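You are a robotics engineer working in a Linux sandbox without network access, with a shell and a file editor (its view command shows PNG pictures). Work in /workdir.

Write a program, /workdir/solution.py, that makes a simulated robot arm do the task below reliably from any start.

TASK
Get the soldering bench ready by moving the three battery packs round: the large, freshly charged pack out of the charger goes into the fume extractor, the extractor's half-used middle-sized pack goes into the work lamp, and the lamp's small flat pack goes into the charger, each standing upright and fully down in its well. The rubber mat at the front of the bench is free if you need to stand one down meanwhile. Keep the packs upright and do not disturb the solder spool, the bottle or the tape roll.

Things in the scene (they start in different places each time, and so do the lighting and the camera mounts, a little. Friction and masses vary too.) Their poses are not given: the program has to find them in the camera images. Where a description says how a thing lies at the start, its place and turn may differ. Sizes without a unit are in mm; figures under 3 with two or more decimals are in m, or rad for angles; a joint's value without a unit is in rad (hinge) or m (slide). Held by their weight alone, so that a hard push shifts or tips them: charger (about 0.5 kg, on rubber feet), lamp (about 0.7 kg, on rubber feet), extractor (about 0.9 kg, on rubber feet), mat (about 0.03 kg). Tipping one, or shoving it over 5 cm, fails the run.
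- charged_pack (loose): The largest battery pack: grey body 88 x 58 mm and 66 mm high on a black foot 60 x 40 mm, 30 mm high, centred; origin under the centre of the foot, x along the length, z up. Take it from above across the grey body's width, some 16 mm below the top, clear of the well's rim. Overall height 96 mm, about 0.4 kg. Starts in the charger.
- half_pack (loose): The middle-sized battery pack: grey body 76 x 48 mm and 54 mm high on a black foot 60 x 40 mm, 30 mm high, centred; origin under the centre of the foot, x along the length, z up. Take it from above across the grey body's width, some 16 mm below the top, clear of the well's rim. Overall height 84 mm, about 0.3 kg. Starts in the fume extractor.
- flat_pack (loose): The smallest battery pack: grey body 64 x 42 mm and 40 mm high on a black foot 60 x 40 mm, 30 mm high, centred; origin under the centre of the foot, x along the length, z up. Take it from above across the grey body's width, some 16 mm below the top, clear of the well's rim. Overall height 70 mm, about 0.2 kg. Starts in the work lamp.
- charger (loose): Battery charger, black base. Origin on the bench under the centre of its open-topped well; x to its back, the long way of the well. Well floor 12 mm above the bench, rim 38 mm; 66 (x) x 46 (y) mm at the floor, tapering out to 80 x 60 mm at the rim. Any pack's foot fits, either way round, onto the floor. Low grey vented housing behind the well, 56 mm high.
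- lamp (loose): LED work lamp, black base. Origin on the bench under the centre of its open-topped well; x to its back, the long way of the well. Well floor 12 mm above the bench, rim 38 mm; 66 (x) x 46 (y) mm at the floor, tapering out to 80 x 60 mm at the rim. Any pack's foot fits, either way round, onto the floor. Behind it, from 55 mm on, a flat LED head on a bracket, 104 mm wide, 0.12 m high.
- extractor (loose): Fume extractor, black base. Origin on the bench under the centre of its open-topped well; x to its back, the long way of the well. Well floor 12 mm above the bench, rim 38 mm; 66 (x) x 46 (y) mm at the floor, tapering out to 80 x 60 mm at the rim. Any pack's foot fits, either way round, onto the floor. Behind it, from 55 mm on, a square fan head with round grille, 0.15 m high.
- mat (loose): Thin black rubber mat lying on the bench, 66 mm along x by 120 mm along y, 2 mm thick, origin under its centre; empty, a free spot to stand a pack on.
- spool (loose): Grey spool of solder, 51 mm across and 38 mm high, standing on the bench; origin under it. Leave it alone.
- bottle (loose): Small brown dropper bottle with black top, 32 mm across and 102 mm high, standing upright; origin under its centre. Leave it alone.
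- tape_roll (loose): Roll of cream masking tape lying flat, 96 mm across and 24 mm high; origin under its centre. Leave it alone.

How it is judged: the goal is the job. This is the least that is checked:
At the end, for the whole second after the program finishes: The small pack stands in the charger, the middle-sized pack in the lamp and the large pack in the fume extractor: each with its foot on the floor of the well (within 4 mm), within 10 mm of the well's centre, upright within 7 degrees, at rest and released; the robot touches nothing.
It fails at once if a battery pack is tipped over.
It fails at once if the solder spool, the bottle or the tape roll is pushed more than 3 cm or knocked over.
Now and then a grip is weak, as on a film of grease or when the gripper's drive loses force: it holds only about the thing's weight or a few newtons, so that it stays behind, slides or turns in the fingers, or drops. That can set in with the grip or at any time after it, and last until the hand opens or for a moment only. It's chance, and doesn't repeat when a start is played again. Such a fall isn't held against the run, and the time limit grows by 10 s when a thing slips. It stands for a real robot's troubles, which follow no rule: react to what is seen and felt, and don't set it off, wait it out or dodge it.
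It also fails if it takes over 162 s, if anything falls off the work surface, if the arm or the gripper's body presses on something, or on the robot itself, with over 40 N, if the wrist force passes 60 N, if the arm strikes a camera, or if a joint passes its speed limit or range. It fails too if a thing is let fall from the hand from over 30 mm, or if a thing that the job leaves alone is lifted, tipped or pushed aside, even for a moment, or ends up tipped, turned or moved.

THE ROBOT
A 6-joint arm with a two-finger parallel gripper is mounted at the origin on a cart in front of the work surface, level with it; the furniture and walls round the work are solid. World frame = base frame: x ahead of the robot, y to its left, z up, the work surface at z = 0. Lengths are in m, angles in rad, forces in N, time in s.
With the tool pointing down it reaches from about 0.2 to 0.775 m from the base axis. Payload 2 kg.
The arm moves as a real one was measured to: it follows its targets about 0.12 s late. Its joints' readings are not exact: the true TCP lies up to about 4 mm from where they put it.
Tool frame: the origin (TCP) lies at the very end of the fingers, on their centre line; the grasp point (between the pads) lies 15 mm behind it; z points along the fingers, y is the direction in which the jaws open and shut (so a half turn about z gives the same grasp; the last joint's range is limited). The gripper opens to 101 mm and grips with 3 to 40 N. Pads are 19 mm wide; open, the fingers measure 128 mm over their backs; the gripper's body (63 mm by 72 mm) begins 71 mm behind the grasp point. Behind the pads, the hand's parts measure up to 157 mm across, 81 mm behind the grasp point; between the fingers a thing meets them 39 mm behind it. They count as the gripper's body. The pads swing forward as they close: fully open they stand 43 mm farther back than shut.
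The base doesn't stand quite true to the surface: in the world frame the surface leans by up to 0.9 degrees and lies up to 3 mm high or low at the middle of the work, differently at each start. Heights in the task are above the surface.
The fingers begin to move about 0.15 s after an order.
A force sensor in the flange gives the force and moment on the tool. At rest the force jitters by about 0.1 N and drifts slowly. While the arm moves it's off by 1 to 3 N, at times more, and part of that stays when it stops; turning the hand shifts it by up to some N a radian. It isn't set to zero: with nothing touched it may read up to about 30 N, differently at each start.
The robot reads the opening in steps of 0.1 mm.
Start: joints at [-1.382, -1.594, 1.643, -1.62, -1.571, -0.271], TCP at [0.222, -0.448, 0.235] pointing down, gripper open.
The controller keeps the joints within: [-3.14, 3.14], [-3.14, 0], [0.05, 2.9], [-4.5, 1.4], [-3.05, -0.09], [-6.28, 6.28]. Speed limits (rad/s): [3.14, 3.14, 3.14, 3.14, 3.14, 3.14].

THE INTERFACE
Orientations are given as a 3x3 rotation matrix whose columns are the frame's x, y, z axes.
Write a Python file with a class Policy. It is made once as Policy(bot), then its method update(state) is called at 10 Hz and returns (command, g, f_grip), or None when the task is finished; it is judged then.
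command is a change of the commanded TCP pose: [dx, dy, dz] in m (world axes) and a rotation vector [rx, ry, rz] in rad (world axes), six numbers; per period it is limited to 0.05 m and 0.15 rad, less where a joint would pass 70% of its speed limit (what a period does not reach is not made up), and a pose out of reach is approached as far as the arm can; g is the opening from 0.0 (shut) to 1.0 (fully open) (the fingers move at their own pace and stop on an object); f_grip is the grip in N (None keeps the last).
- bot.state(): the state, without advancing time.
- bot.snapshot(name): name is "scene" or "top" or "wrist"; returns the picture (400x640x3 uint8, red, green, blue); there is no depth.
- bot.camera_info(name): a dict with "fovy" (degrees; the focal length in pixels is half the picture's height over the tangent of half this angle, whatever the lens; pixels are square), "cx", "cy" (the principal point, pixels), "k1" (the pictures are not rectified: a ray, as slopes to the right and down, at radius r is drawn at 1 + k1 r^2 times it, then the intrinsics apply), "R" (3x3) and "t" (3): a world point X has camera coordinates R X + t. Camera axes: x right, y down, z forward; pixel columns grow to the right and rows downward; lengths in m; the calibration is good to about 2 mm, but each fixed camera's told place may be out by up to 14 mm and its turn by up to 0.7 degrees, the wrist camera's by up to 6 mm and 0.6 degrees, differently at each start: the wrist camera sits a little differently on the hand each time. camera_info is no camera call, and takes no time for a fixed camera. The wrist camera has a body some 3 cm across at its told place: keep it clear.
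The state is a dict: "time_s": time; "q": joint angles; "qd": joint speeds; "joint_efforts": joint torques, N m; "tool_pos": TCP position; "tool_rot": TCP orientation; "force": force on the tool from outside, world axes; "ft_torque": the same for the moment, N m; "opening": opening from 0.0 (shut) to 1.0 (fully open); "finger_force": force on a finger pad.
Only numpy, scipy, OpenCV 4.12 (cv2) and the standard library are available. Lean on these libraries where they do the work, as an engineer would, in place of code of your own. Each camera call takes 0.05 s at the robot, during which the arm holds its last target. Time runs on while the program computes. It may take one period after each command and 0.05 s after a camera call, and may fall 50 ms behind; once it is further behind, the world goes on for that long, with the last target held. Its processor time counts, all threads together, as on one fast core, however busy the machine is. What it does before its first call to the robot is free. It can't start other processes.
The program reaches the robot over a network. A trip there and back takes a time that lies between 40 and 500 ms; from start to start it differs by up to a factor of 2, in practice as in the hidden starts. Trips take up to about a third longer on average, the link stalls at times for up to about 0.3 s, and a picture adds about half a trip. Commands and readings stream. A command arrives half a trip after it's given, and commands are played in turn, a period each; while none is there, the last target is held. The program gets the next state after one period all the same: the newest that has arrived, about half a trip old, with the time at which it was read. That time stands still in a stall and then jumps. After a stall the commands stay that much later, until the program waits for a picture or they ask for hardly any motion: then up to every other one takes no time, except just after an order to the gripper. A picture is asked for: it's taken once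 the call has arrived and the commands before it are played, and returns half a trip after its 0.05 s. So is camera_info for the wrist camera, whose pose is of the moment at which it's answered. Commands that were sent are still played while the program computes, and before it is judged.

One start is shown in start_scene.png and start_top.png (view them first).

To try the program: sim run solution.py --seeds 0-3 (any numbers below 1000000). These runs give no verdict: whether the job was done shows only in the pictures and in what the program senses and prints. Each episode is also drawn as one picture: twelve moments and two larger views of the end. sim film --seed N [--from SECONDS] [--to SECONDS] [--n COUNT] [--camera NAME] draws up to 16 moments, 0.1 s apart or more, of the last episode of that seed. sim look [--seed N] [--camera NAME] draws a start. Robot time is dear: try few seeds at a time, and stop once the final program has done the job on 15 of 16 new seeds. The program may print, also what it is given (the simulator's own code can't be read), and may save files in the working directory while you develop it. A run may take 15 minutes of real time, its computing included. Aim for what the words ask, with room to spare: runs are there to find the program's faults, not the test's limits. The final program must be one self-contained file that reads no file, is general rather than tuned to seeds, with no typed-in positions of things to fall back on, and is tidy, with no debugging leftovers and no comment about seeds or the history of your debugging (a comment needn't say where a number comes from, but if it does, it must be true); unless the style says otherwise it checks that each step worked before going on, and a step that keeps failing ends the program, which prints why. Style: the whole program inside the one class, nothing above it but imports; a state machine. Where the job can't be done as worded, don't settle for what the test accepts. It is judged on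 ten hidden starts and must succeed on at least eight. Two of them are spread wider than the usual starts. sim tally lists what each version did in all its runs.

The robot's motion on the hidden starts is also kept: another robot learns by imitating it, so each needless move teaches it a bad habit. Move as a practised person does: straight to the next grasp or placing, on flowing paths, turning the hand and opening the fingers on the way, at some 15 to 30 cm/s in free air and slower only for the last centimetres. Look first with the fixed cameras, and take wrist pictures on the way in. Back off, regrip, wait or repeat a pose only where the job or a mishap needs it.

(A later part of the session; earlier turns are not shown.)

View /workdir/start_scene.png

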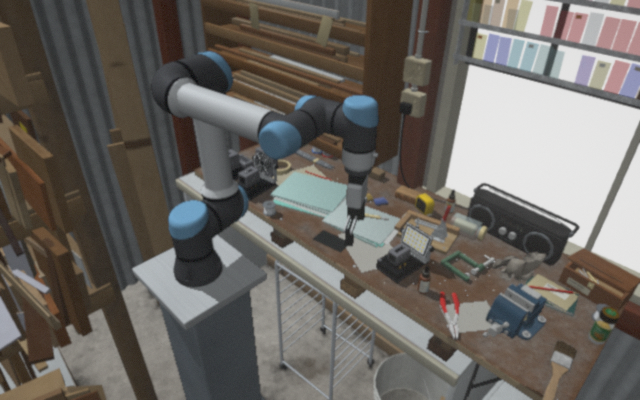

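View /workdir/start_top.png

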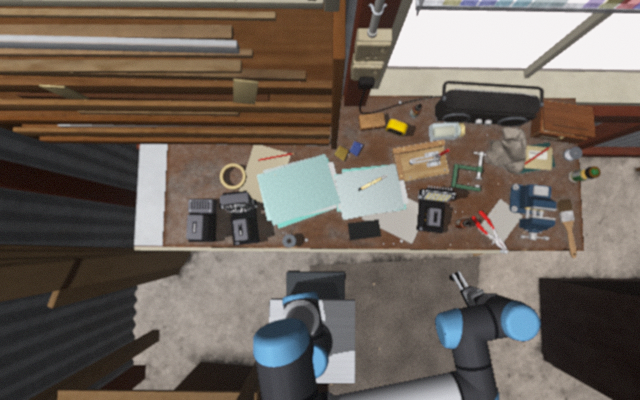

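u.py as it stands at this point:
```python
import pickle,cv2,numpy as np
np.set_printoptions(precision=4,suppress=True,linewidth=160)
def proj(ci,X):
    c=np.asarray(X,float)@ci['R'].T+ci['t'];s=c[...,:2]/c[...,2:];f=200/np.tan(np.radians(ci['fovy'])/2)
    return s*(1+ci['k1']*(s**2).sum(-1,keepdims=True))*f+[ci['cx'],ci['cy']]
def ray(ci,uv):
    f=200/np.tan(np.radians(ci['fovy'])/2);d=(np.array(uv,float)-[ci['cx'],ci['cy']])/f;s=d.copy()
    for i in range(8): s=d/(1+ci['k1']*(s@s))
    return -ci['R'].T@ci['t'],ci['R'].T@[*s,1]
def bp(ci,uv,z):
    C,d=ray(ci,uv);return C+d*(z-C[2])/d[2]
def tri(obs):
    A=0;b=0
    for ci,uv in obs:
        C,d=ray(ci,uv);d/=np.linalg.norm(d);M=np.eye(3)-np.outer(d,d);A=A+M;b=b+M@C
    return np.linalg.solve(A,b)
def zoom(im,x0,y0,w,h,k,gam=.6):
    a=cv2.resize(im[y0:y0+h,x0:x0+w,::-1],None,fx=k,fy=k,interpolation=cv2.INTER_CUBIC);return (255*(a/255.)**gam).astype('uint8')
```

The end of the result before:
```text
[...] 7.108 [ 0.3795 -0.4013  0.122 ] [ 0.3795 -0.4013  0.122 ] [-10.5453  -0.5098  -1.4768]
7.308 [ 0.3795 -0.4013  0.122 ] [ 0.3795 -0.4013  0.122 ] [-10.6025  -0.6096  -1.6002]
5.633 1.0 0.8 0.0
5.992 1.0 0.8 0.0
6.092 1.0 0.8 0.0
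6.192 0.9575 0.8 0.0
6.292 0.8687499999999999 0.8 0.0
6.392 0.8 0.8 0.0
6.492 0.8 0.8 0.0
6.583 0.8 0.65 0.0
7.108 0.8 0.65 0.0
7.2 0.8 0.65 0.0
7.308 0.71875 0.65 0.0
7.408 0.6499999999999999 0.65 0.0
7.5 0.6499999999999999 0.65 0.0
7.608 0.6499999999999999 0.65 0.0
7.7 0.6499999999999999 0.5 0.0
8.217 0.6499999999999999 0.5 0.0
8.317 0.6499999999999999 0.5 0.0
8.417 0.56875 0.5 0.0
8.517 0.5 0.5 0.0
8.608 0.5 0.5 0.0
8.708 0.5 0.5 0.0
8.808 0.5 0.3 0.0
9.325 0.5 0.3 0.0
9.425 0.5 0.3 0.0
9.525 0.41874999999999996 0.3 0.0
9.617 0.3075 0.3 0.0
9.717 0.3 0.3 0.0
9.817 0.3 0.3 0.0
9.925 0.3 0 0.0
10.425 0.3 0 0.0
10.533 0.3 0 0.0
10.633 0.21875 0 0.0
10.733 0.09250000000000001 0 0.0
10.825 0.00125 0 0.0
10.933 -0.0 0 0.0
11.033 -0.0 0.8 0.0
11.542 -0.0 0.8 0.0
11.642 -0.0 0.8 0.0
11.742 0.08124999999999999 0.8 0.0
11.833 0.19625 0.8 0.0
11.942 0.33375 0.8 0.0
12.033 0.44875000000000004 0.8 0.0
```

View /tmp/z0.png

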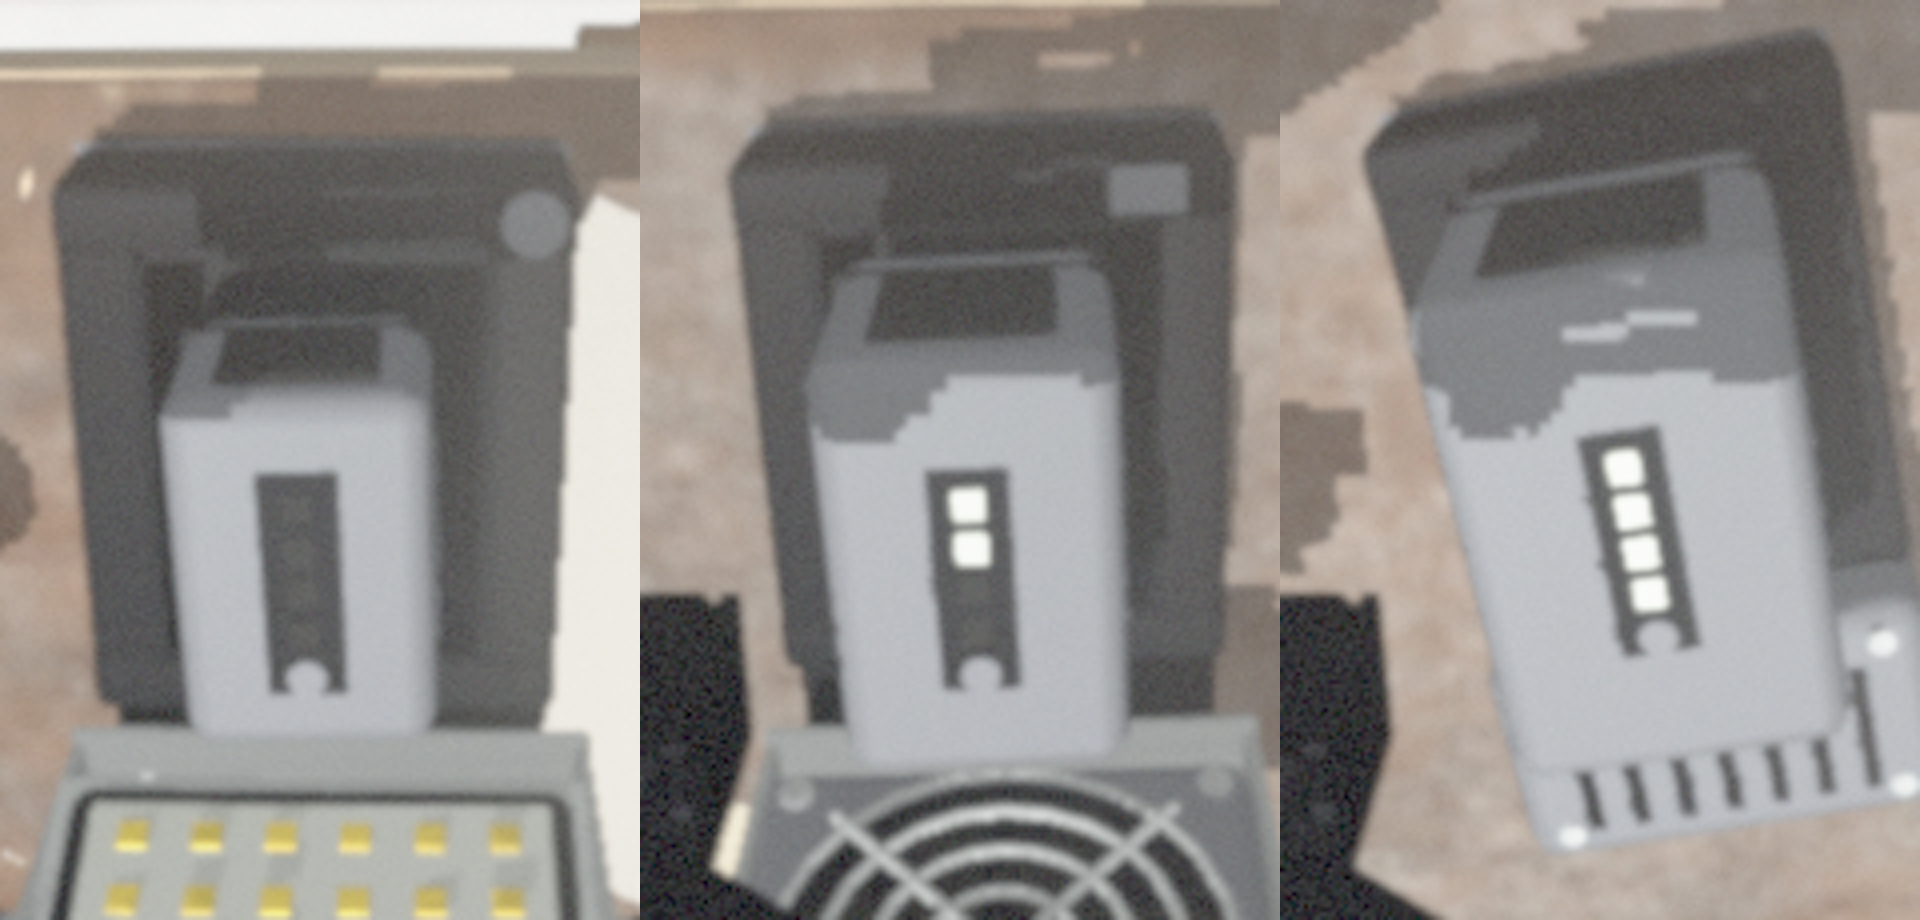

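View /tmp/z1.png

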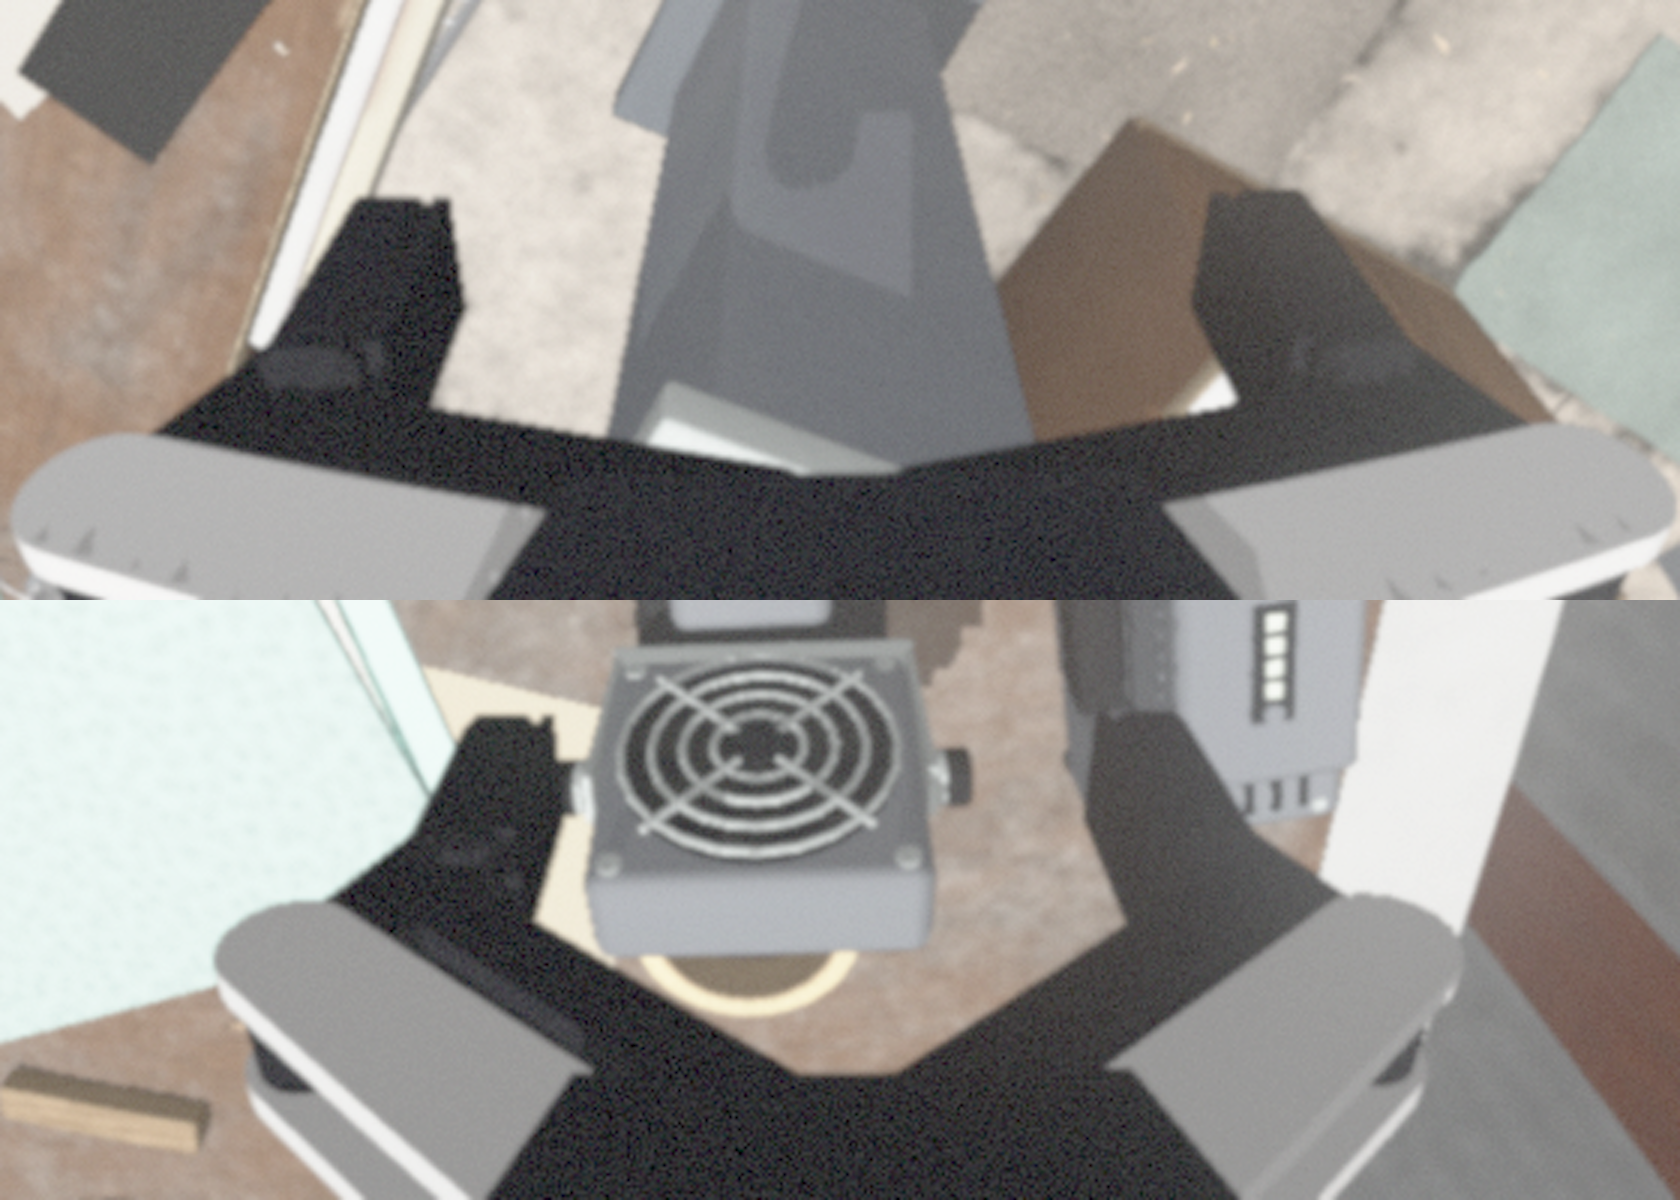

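```bash
cd /workdir; cat > m1.py <<'E'
from u import *
P,L=pickle.load(open('d/p1.pkl','rb'));D={p['tag']:p for p in P}
def rect(p,c,yaw,z,xr,yr,k=6):
    xs=np.arange(xr[1],xr[0],-1/k);ys=np.arange(yr[1],yr[0],-1/k);Y,X=np.meshgrid(ys,xs)
    W=np.stack([c[0]+(X*np.cos(yaw)-Y*np.sin(yaw))/1e3,c[1]+(X*np.sin(yaw)+Y*np.cos(yaw))/1e3,X*0+z],-1)
    uv=proj(p['ci'],W).astype('f');a=cv2.remap(p['im'][...,::-1].copy(),uv,None,cv2.INTER_CUBIC);a=(255*(a/255.)**.6).astype('uint8')
    for x in range(xr[0],xr[1],10):
        cv2.line(a,(0,(xr[1]-x)*k),(a.shape[1],(xr[1]-x)*k),(0,255,0),1) if x%20==0 else 0;cv2.putText(a,str(x),(0,(xr[1]-x)*k),0,.4,(0,0,255))
    for y in range(yr[0],yr[1],10):
        cv2.line(a,((yr[1]-y)*k,0),((yr[1]-y)*k,a.shape[0]),(0,255,0),1) if y%20==0 else 0;cv2.putText(a,str(y),((yr[1]-y)*k,10),0,.4,(0,0,255))
    return a
if __name__=='__main__':
  # button centre
  B=dict(lamp=[(304,184.5),(220+307/4-.4,90+680/4-.4),(304.5,288)],ext=[(307,191),(220+341/4-.4,90+676/4-.4),(309,305)],chg=[(314.5,194.5),(220+378/4-.4,90+636/4-.4),(316,309)])
  for k in B:
    print(k,tri([(D[k+'_'+j]['ci'],uv) for j,uv in zip(('hi','lo','front'),B[k])]))
  cv2.imwrite('/tmp/z0.png',np.hstack([rect(D[k+'_lo'],bp(D[k+'_lo']['ci'],uv,z)[:2],yaw,z,(-70,70),(-50,50)) for k,uv,z,yaw in (('lamp',(295,235.6),.082,0),('ext',(303,234),.096,0),('chg',(310,225),.108,.17))]))
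E
python3 m1.py
```

View /tmp/z0.png

```text
lamp [ 0.4331 -0.4286  0.0628]
ext [0.4369 0.3166 0.0931]
chg [0.4869 0.4728 0.0962]
```

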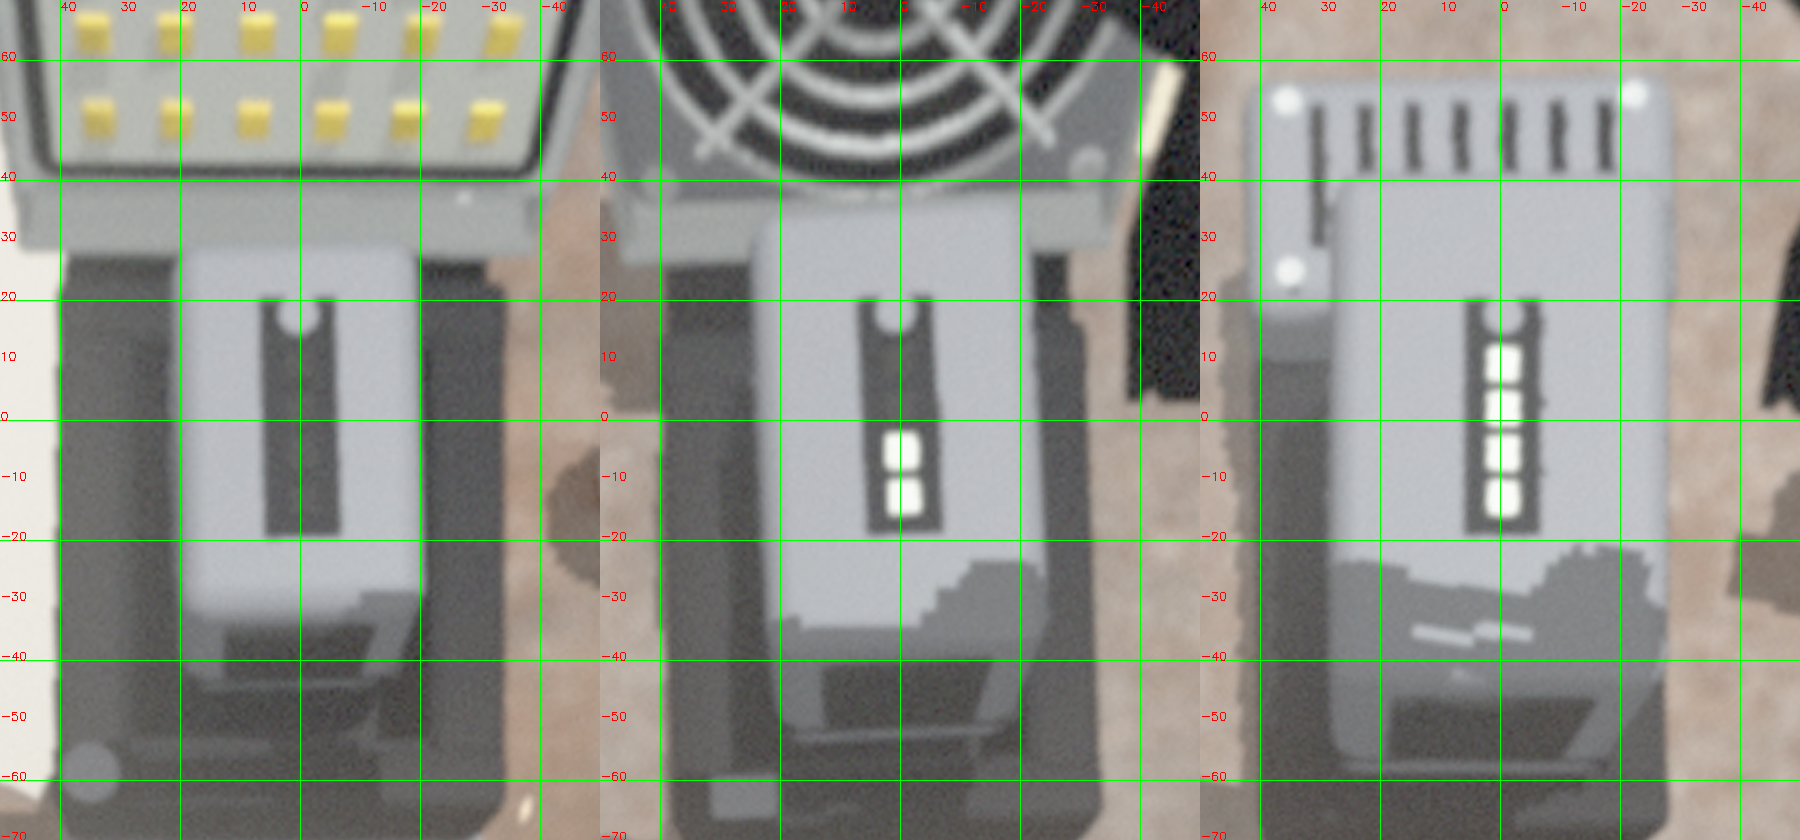

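```bash
cd /workdir; cat > m2.py <<'E'
from u import *
from scipy.optimize import least_squares
from scipy.spatial.transform import Rotation as Ro
from scipy.ndimage import map_coordinates
P,L=pickle.load(open('d/p1.pkl','rb'));D={p['tag']:p for p in P}
dims=dict(lamp=(64,42,70),ext=(76,48,84),chg=(88,58,96))
G0=dict(r=4,gx0=-20.5,gx1=20.5,gw=6.5,lw=.32,lt=6,lb=37,bw=46,bx=-54,bf=-54)
def segs(k,g,C):
    Lx,W,H=dims[k];S=[]
    def add(a,b,br,n):
        a,b=np.array(a,float),np.array(b,float)
        for u in np.linspace(0,1,n): S.append((a+(b-a)*u,(b-a)/np.linalg.norm(b-a),np.array(br,float)))
    for s in (1,-1):
        add((-17,s*g['gw'],H),(17,s*g['gw'],H),(0,s,0),10)
        c=np.array([0,s*(W/2-g['r']),H-g['r']]);v=c-C;v[0]=0;v/=np.linalg.norm(v);n=s*np.array([0,-v[2],v[1]]);c=c+n*g['r']
        if s*C[1]<W/2+3: add(c+[-Lx/2+6,0,0],c+[Lx/2-16,0,0],(0,-s,0),10)
        add((-Lx/2,s*g['lw']*W,H-12),(-Lx/2,s*g['lw']*W,38),(0,s,0),4)
        add((-45,s*g['bw'],26),(15,s*g['bw'],26),(0,s,0),10)
        add((g['gx1'],s*4.8,H),(g['gx1'],s*5.2,H),(1,0,0),1)
    add((g['gx0'],-4,H),(g['gx0'],4,H),(-1,0,0),4)
    add((-Lx/2,-.25*W,H-g['lt']),(-Lx/2,.25*W,H-g['lt']),(0,0,1),6)
    add((g['bf'],-38,-10),(g['bf'],38,-10),(-1,0,0),10)
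    return [np.array(a) for a in zip(*S)]
def cam(p,m):
    ci=dict(p['ci']);Rt=p['st']['tool_rot'];C=-ci['R'].T@ci['t']+Rt@m[:3]/1e3
    ci['R']=Ro.from_rotvec(m[3:]/1e3).as_matrix()@ci['R'];ci['t']=-ci['R']@C;return ci
def pts(p,k,x,g,m):
    ci=cam(p,m);R=Ro.from_euler('z',x[3]).as_matrix();C=(-ci['R'].T@ci['t']*1e3-x[:3])@R
    Pp,T,B=segs(k,g,C);f=lambda Q:proj(ci,(Q@R.T+x[:3])/1e3)
    uv=f(Pp);t=f(Pp+T)-uv;n=t[:,::-1]*[1,-1];n/=np.linalg.norm(n,axis=1)[:,None];n*=np.sign(((f(Pp+B)-uv)*n).sum(1))[:,None]
    return uv,n
def meas(p,uv,n,r):
    im=p['im'].astype('f').mean(2);s=np.arange(-r-1,r+1.01,.25)
    pr=sum(map_coordinates(im,np.moveaxis((uv[:,None]+n[:,None]*s[:,None]+d*n[:,None,::-1]*[1,-1])[...,::-1],-1,0),order=1) for d in (-1,0,1))/3
    gr=pr[:,8:]-pr[:,:-8];s=s[4:-4];i=gr.argmax(1);w=np.clip(gr-.6*gr.max(1,keepdims=True),0,None)*(abs(s-s[i][:,None])<2)
    return uv+n*((w*s).sum(1)/(w.sum(1)+1e-9))[:,None],(gr.max(1)>6)*1.
X0={}
for k,uv,z,yaw in (('lamp',(295,235.6),.076,0.02),('ext',(303,234),.09,0.035),('chg',(310,225),.1,.17)):
    c=bp(D[k+'_lo']['ci'],uv,z)*1e3;X0[k]=np.r_[c[:2],c[2]-dims[k][2],yaw]
keys=list(G0);x=np.r_[np.concatenate(list(X0.values())),np.zeros(6),list(G0.values())]
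views=[(k,i,D[k+'_'+j]) for i,k in enumerate(dims) for j in ('hi','lo','front')]
def fing(m):
    ci=cam(D['start'],m);st=D['start']['st']
    return (proj(ci,np.array([[9.5,-50.5,-43],[9.5,50.5,-43]])/1e3@st['tool_rot'].T+st['tool_pos'])-[[209.3,266.6],[463.9,264.3]])
for r in (4,4,3,2,2):
    un=lambda x,i:(x[4*i:4*i+4],dict(zip(keys,x[18:])),x[12:18])
    M=[];x0=x.copy()
    for k,i,p in views:
        uv,n=pts(p,k,*un(x,i));M.append((*meas(p,uv,n,r),n))
    def res(x):
        o=[]
        for (k,i,p),(q,w,n) in zip(views,M):
            uv=pts(p,k,*un(x,i))[0]
            o.append(((uv-q)*n).sum(1)*w if len(uv)==len(q) else w*0)
        return np.r_[np.concatenate(o),x[12:15]/12,x[15:18]/15,(x[18:]-list(G0.values()))/20,fing(x[12:18])[:,0].mean(),np.diff(fing(x[12:18])[:,1])]
    s=least_squares(res,x,loss='cauchy',f_scale=.4,x_scale='jac',max_nfev=15);x=s.x
    print(r,np.median(abs(s.fun)),x[:18],dict(zip(keys,x[18:].round(2).tolist())),fing(x[12:18]).ravel())
out=[]
for k,i,p in views:
    a=zoom(p['im'],220,80,160,240,4);uv,n=pts(p,k,*un(x,i))
    for q in uv: cv2.circle(a,tuple(((q+.5-[220,80])*4).astype(int)),2,(0,0,255),-1)
    out.append(a)
cv2.imwrite('/tmp/z0.png',np.vstack([np.hstack(out[0::3]),np.hstack(out[1::3])]))
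E
time python3 m2.py
```

View /tmp/z0.png

```text
4 0.3074787900124879 [ 409.8908 -428.4061    7.742     0.0162  418.47    316.2387    7.7981    0.0408  461.3969  470.2293    7.2851    0.1626   -0.783     0.0991    2.1768
    1.85      1.2034   -3.7896] {'r': 5.47, 'gx0': -18.86, 'gx1': 21.21, 'gw': 6.43, 'lw': 0.31, 'lt': 6.26, 'lb': 37.0, 'bw': 45.52, 'bx': -54.0, 'bf': -54.56} [ 9.9047 -9.9045  9.8776 -8.7967]
4 0.33885836695054805 [ 405.1217 -424.8932    8.9901    0.0115  414.7639  319.7518    8.5597    0.0378  456.3796  473.7478   10.6608    0.1618    0.2995    4.38     -0.0125
   -4.7752    3.6455   -3.8047] {'r': 4.77, 'gx0': -17.4, 'gx1': 22.34, 'gw': 6.41, 'lw': 0.31, 'lt': -0.87, 'lb': 37.0, 'bw': 45.37, 'bx': -54.0, 'bf': -54.27} [ 1.9191 -8.0356 -1.6659 -6.6686]
3 0.333855157236133 [ 406.0135 -424.8693    9.4491    0.0113  416.1225  319.8014    9.25      0.0369  457.5548  473.8799   11.6167    0.1649    0.0424    4.4563    0.0339
   -1.7682    3.8469   -3.4623] {'r': 5.02, 'gx0': -17.89, 'gx1': 21.9, 'gw': 6.41, 'lw': 0.31, 'lt': -2.26, 'lb': 37.0, 'bw': 45.35, 'bx': -54.0, 'bf': -54.36} [ 1.7244 -9.7316 -1.7074 -8.2655]
2 0.34081623783232395 [ 405.0335 -424.8876    8.857     0.0096  414.3796  319.845     9.68      0.036   456.5485  473.7083   10.1913    0.1609    0.0372    4.4808    0.0347
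   -5.2247    3.9464   -3.6543] {'r': 5.25, 'gx0': -17.43, 'gx1': 22.41, 'gw': 6.41, 'lw': 0.31, 'lt': -1.79, 'lb': 37.0, 'bw': 45.53, 'bx': -54.0, 'bf': -53.99} [ 1.668  -8.3776 -1.6508 -6.9601]
2 0.3394390042663775 [ 405.5849 -424.8958    9.3151    0.0101  415.2789  319.8057    9.537     0.0358  456.9772  473.8176   11.2146    0.1646    0.0398    4.4979    0.0322
   -3.6307    4.0625   -3.6064] {'r': 5.27, 'gx0': -17.76, 'gx1': 22.05, 'gw': 6.4, 'lw': 0.31, 'lt': -2.02, 'lb': 37.0, 'bw': 45.39, 'bx': -54.0, 'bf': -54.18} [ 1.6944 -9.0026 -1.6773 -7.5668]

real	0m14.844s
user	0m34.016s
sys	0m0.164s
```

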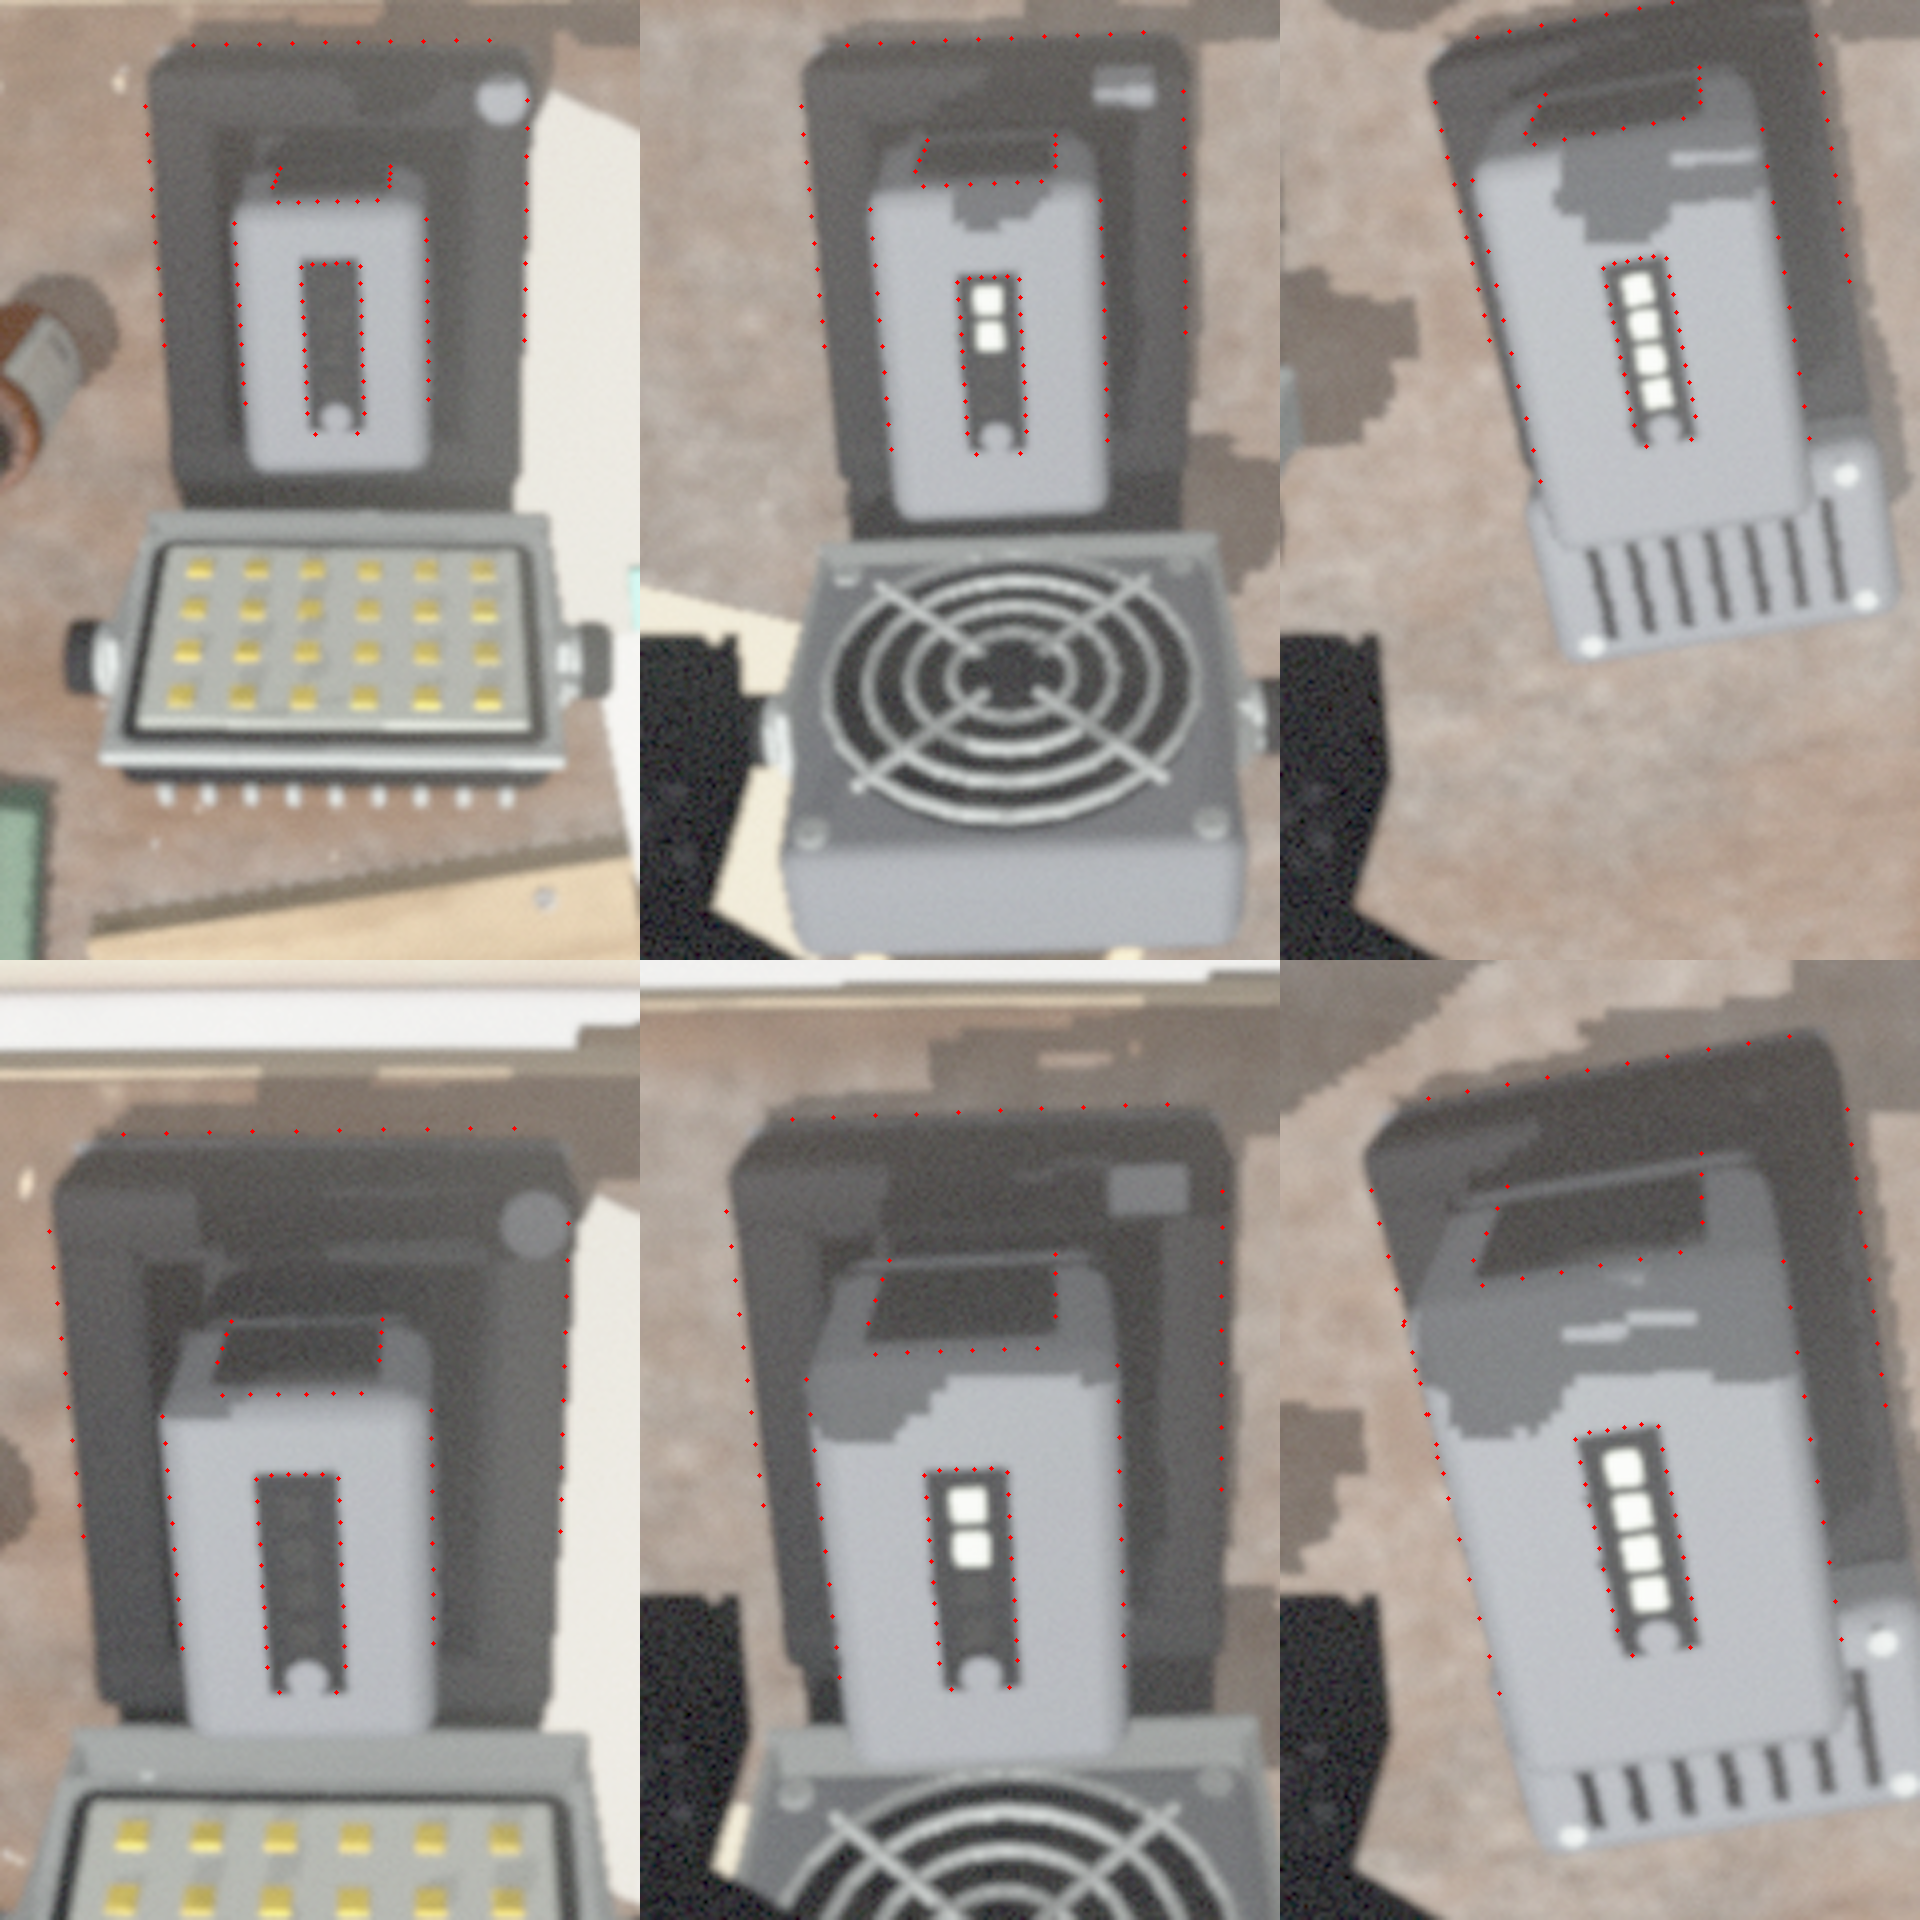

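```bash
cd /workdir; python3 - <<'E'
s=open('m2.py').read()
s=s.replace("G0=dict(r=4,gx0=-20.5,gx1=20.5,gw=6.5,lw=.32,lt=6,lb=37,bw=46,bx=-54,bf=-54)","G0=dict(r=5,gx0=-20,gx1=20,gw=6.5,bw=45.5,bf=-55,**{a+k:v for k in dims for a,v in (('lt',6),('lw',.31*dims[k][1]),('by',0),('bx',0),('ba',0))})")
s=s.replace("s*g['lw']*W","s*g['lw'+k]").replace("g['lt']","g['lt'+k]")
s=s.replace("add((-45,s*g['bw'],26),(15,s*g['bw'],26),(0,s,0),10)","add((-45,s*g['bw']+g['by'+k]-.045*g['ba'+k],26),(15,s*g['bw']+g['by'+k]+.015*g['ba'+k],26),(0,s,0),10)")
s=s.replace("add((g['bf'],-38,-10),(g['bf'],38,-10),(-1,0,0),10)","""add((g['bf']+g['bx'+k]+.038*g['ba'+k],-38,-10),(g['bf']+g['bx'+k]-.038*g['ba'+k],38,-10),(-1,0,0),10)
    if k!='chg' and C[2]>350 and C[0]>-150:
        c=np.array([Lx/2-g['r'],0,H-g['r']]);v=c-C;v[1]=0;v/=np.linalg.norm(v);c=c+np.array([-v[2],0,v[0]])*g['r']
        add(c+[0,-14,0],c+[0,14,0],(-1,0,0),10)""")
s=s.replace("(4,4,3,2,2)","(4,4,3,2)").replace("max_nfev=15","max_nfev=30").replace("if s*C[1]<W/2+3:","if s*C[1]<W/2+8:")
s=s.replace("x=np.r_[np.concatenate(list(X0.values())),np.zeros(6),","x=np.r_[407,-424.9,9,.01,416.5,319.8,9,.036,458,473.8,10,.163,0,4.5,0,-2,4,-3.6,")
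open('m2.py','w').write(s)
E
OMP_NUM_THREADS=1 python3 m2.py | tail -6
```

```text
4 0.24354986642587925 [ 407.2842 -424.5614    9.9221    0.0194  415.9773  320.2828   12.4202    0.0431  459.8974  474.284    10.1779    0.1649    0.1147    4.0422    0.1334
   -1.4385    1.191    -4.9967] {'r': 7.0, 'gx0': -19.51, 'gx1': 20.15, 'gw': 6.39, 'bw': 45.69, 'bf': -55.29, 'ltlamp': 1.74, 'lwlamp': 13.18, 'bylamp': 0.63, 'bxlamp': 0.76, 'balamp': -25.33, 'ltext': 6.75, 'lwext': 14.9, 'byext': 1.8, 'bxext': 0.42, 'baext': -15.41, 'ltchg': 8.54, 'lwchg': 18.15, 'bychg': 0.92, 'bxchg': -1.5, 'bachg': 11.27} [ 1.706  -9.3597 -1.6879 -8.377 ]
3 0.22183179423208943 [ 407.2782 -424.4911   10.6416    0.0198  416.162   320.318    12.6938    0.0433  460.3145  474.3349   10.0708    0.1658    0.1178    4.0062    0.1408
   -1.0295    0.9691   -5.083 ] {'r': 7.39, 'gx0': -19.72, 'gx1': 19.95, 'gw': 6.39, 'bw': 45.61, 'bf': -55.21, 'ltlamp': 2.1, 'lwlamp': 13.16, 'bylamp': 0.65, 'bxlamp': 1.02, 'balamp': -25.43, 'ltext': 7.24, 'lwext': 14.9, 'byext': 1.77, 'bxext': 0.34, 'baext': -15.76, 'ltchg': 10.04, 'lwchg': 18.18, 'bychg': 0.97, 'bxchg': -1.61, 'bachg': 15.34} [ 1.71   -9.4889 -1.6918 -8.5355]
2 0.20573337030810285 [ 407.5154 -424.543    10.2945    0.0201  416.2374  320.2971   12.7498    0.0437  460.3735  474.3082   10.139     0.1659    0.1222    4.0329    0.1475
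   -0.726     1.1297   -5.0627] {'r': 7.36, 'gx0': -19.73, 'gx1': 19.94, 'gw': 6.39, 'bw': 45.65, 'bf': -55.08, 'ltlamp': 1.95, 'lwlamp': 13.2, 'bylamp': 0.59, 'bxlamp': 1.39, 'balamp': -28.61, 'ltext': 7.3, 'lwext': 14.92, 'byext': 1.8, 'bxext': 0.19, 'baext': -16.63, 'ltchg': 9.98, 'lwchg': 18.2, 'bychg': 0.97, 'bxchg': -1.68, 'bachg': 15.8} [ 1.7098 -9.5935 -1.6917 -8.6286]
```

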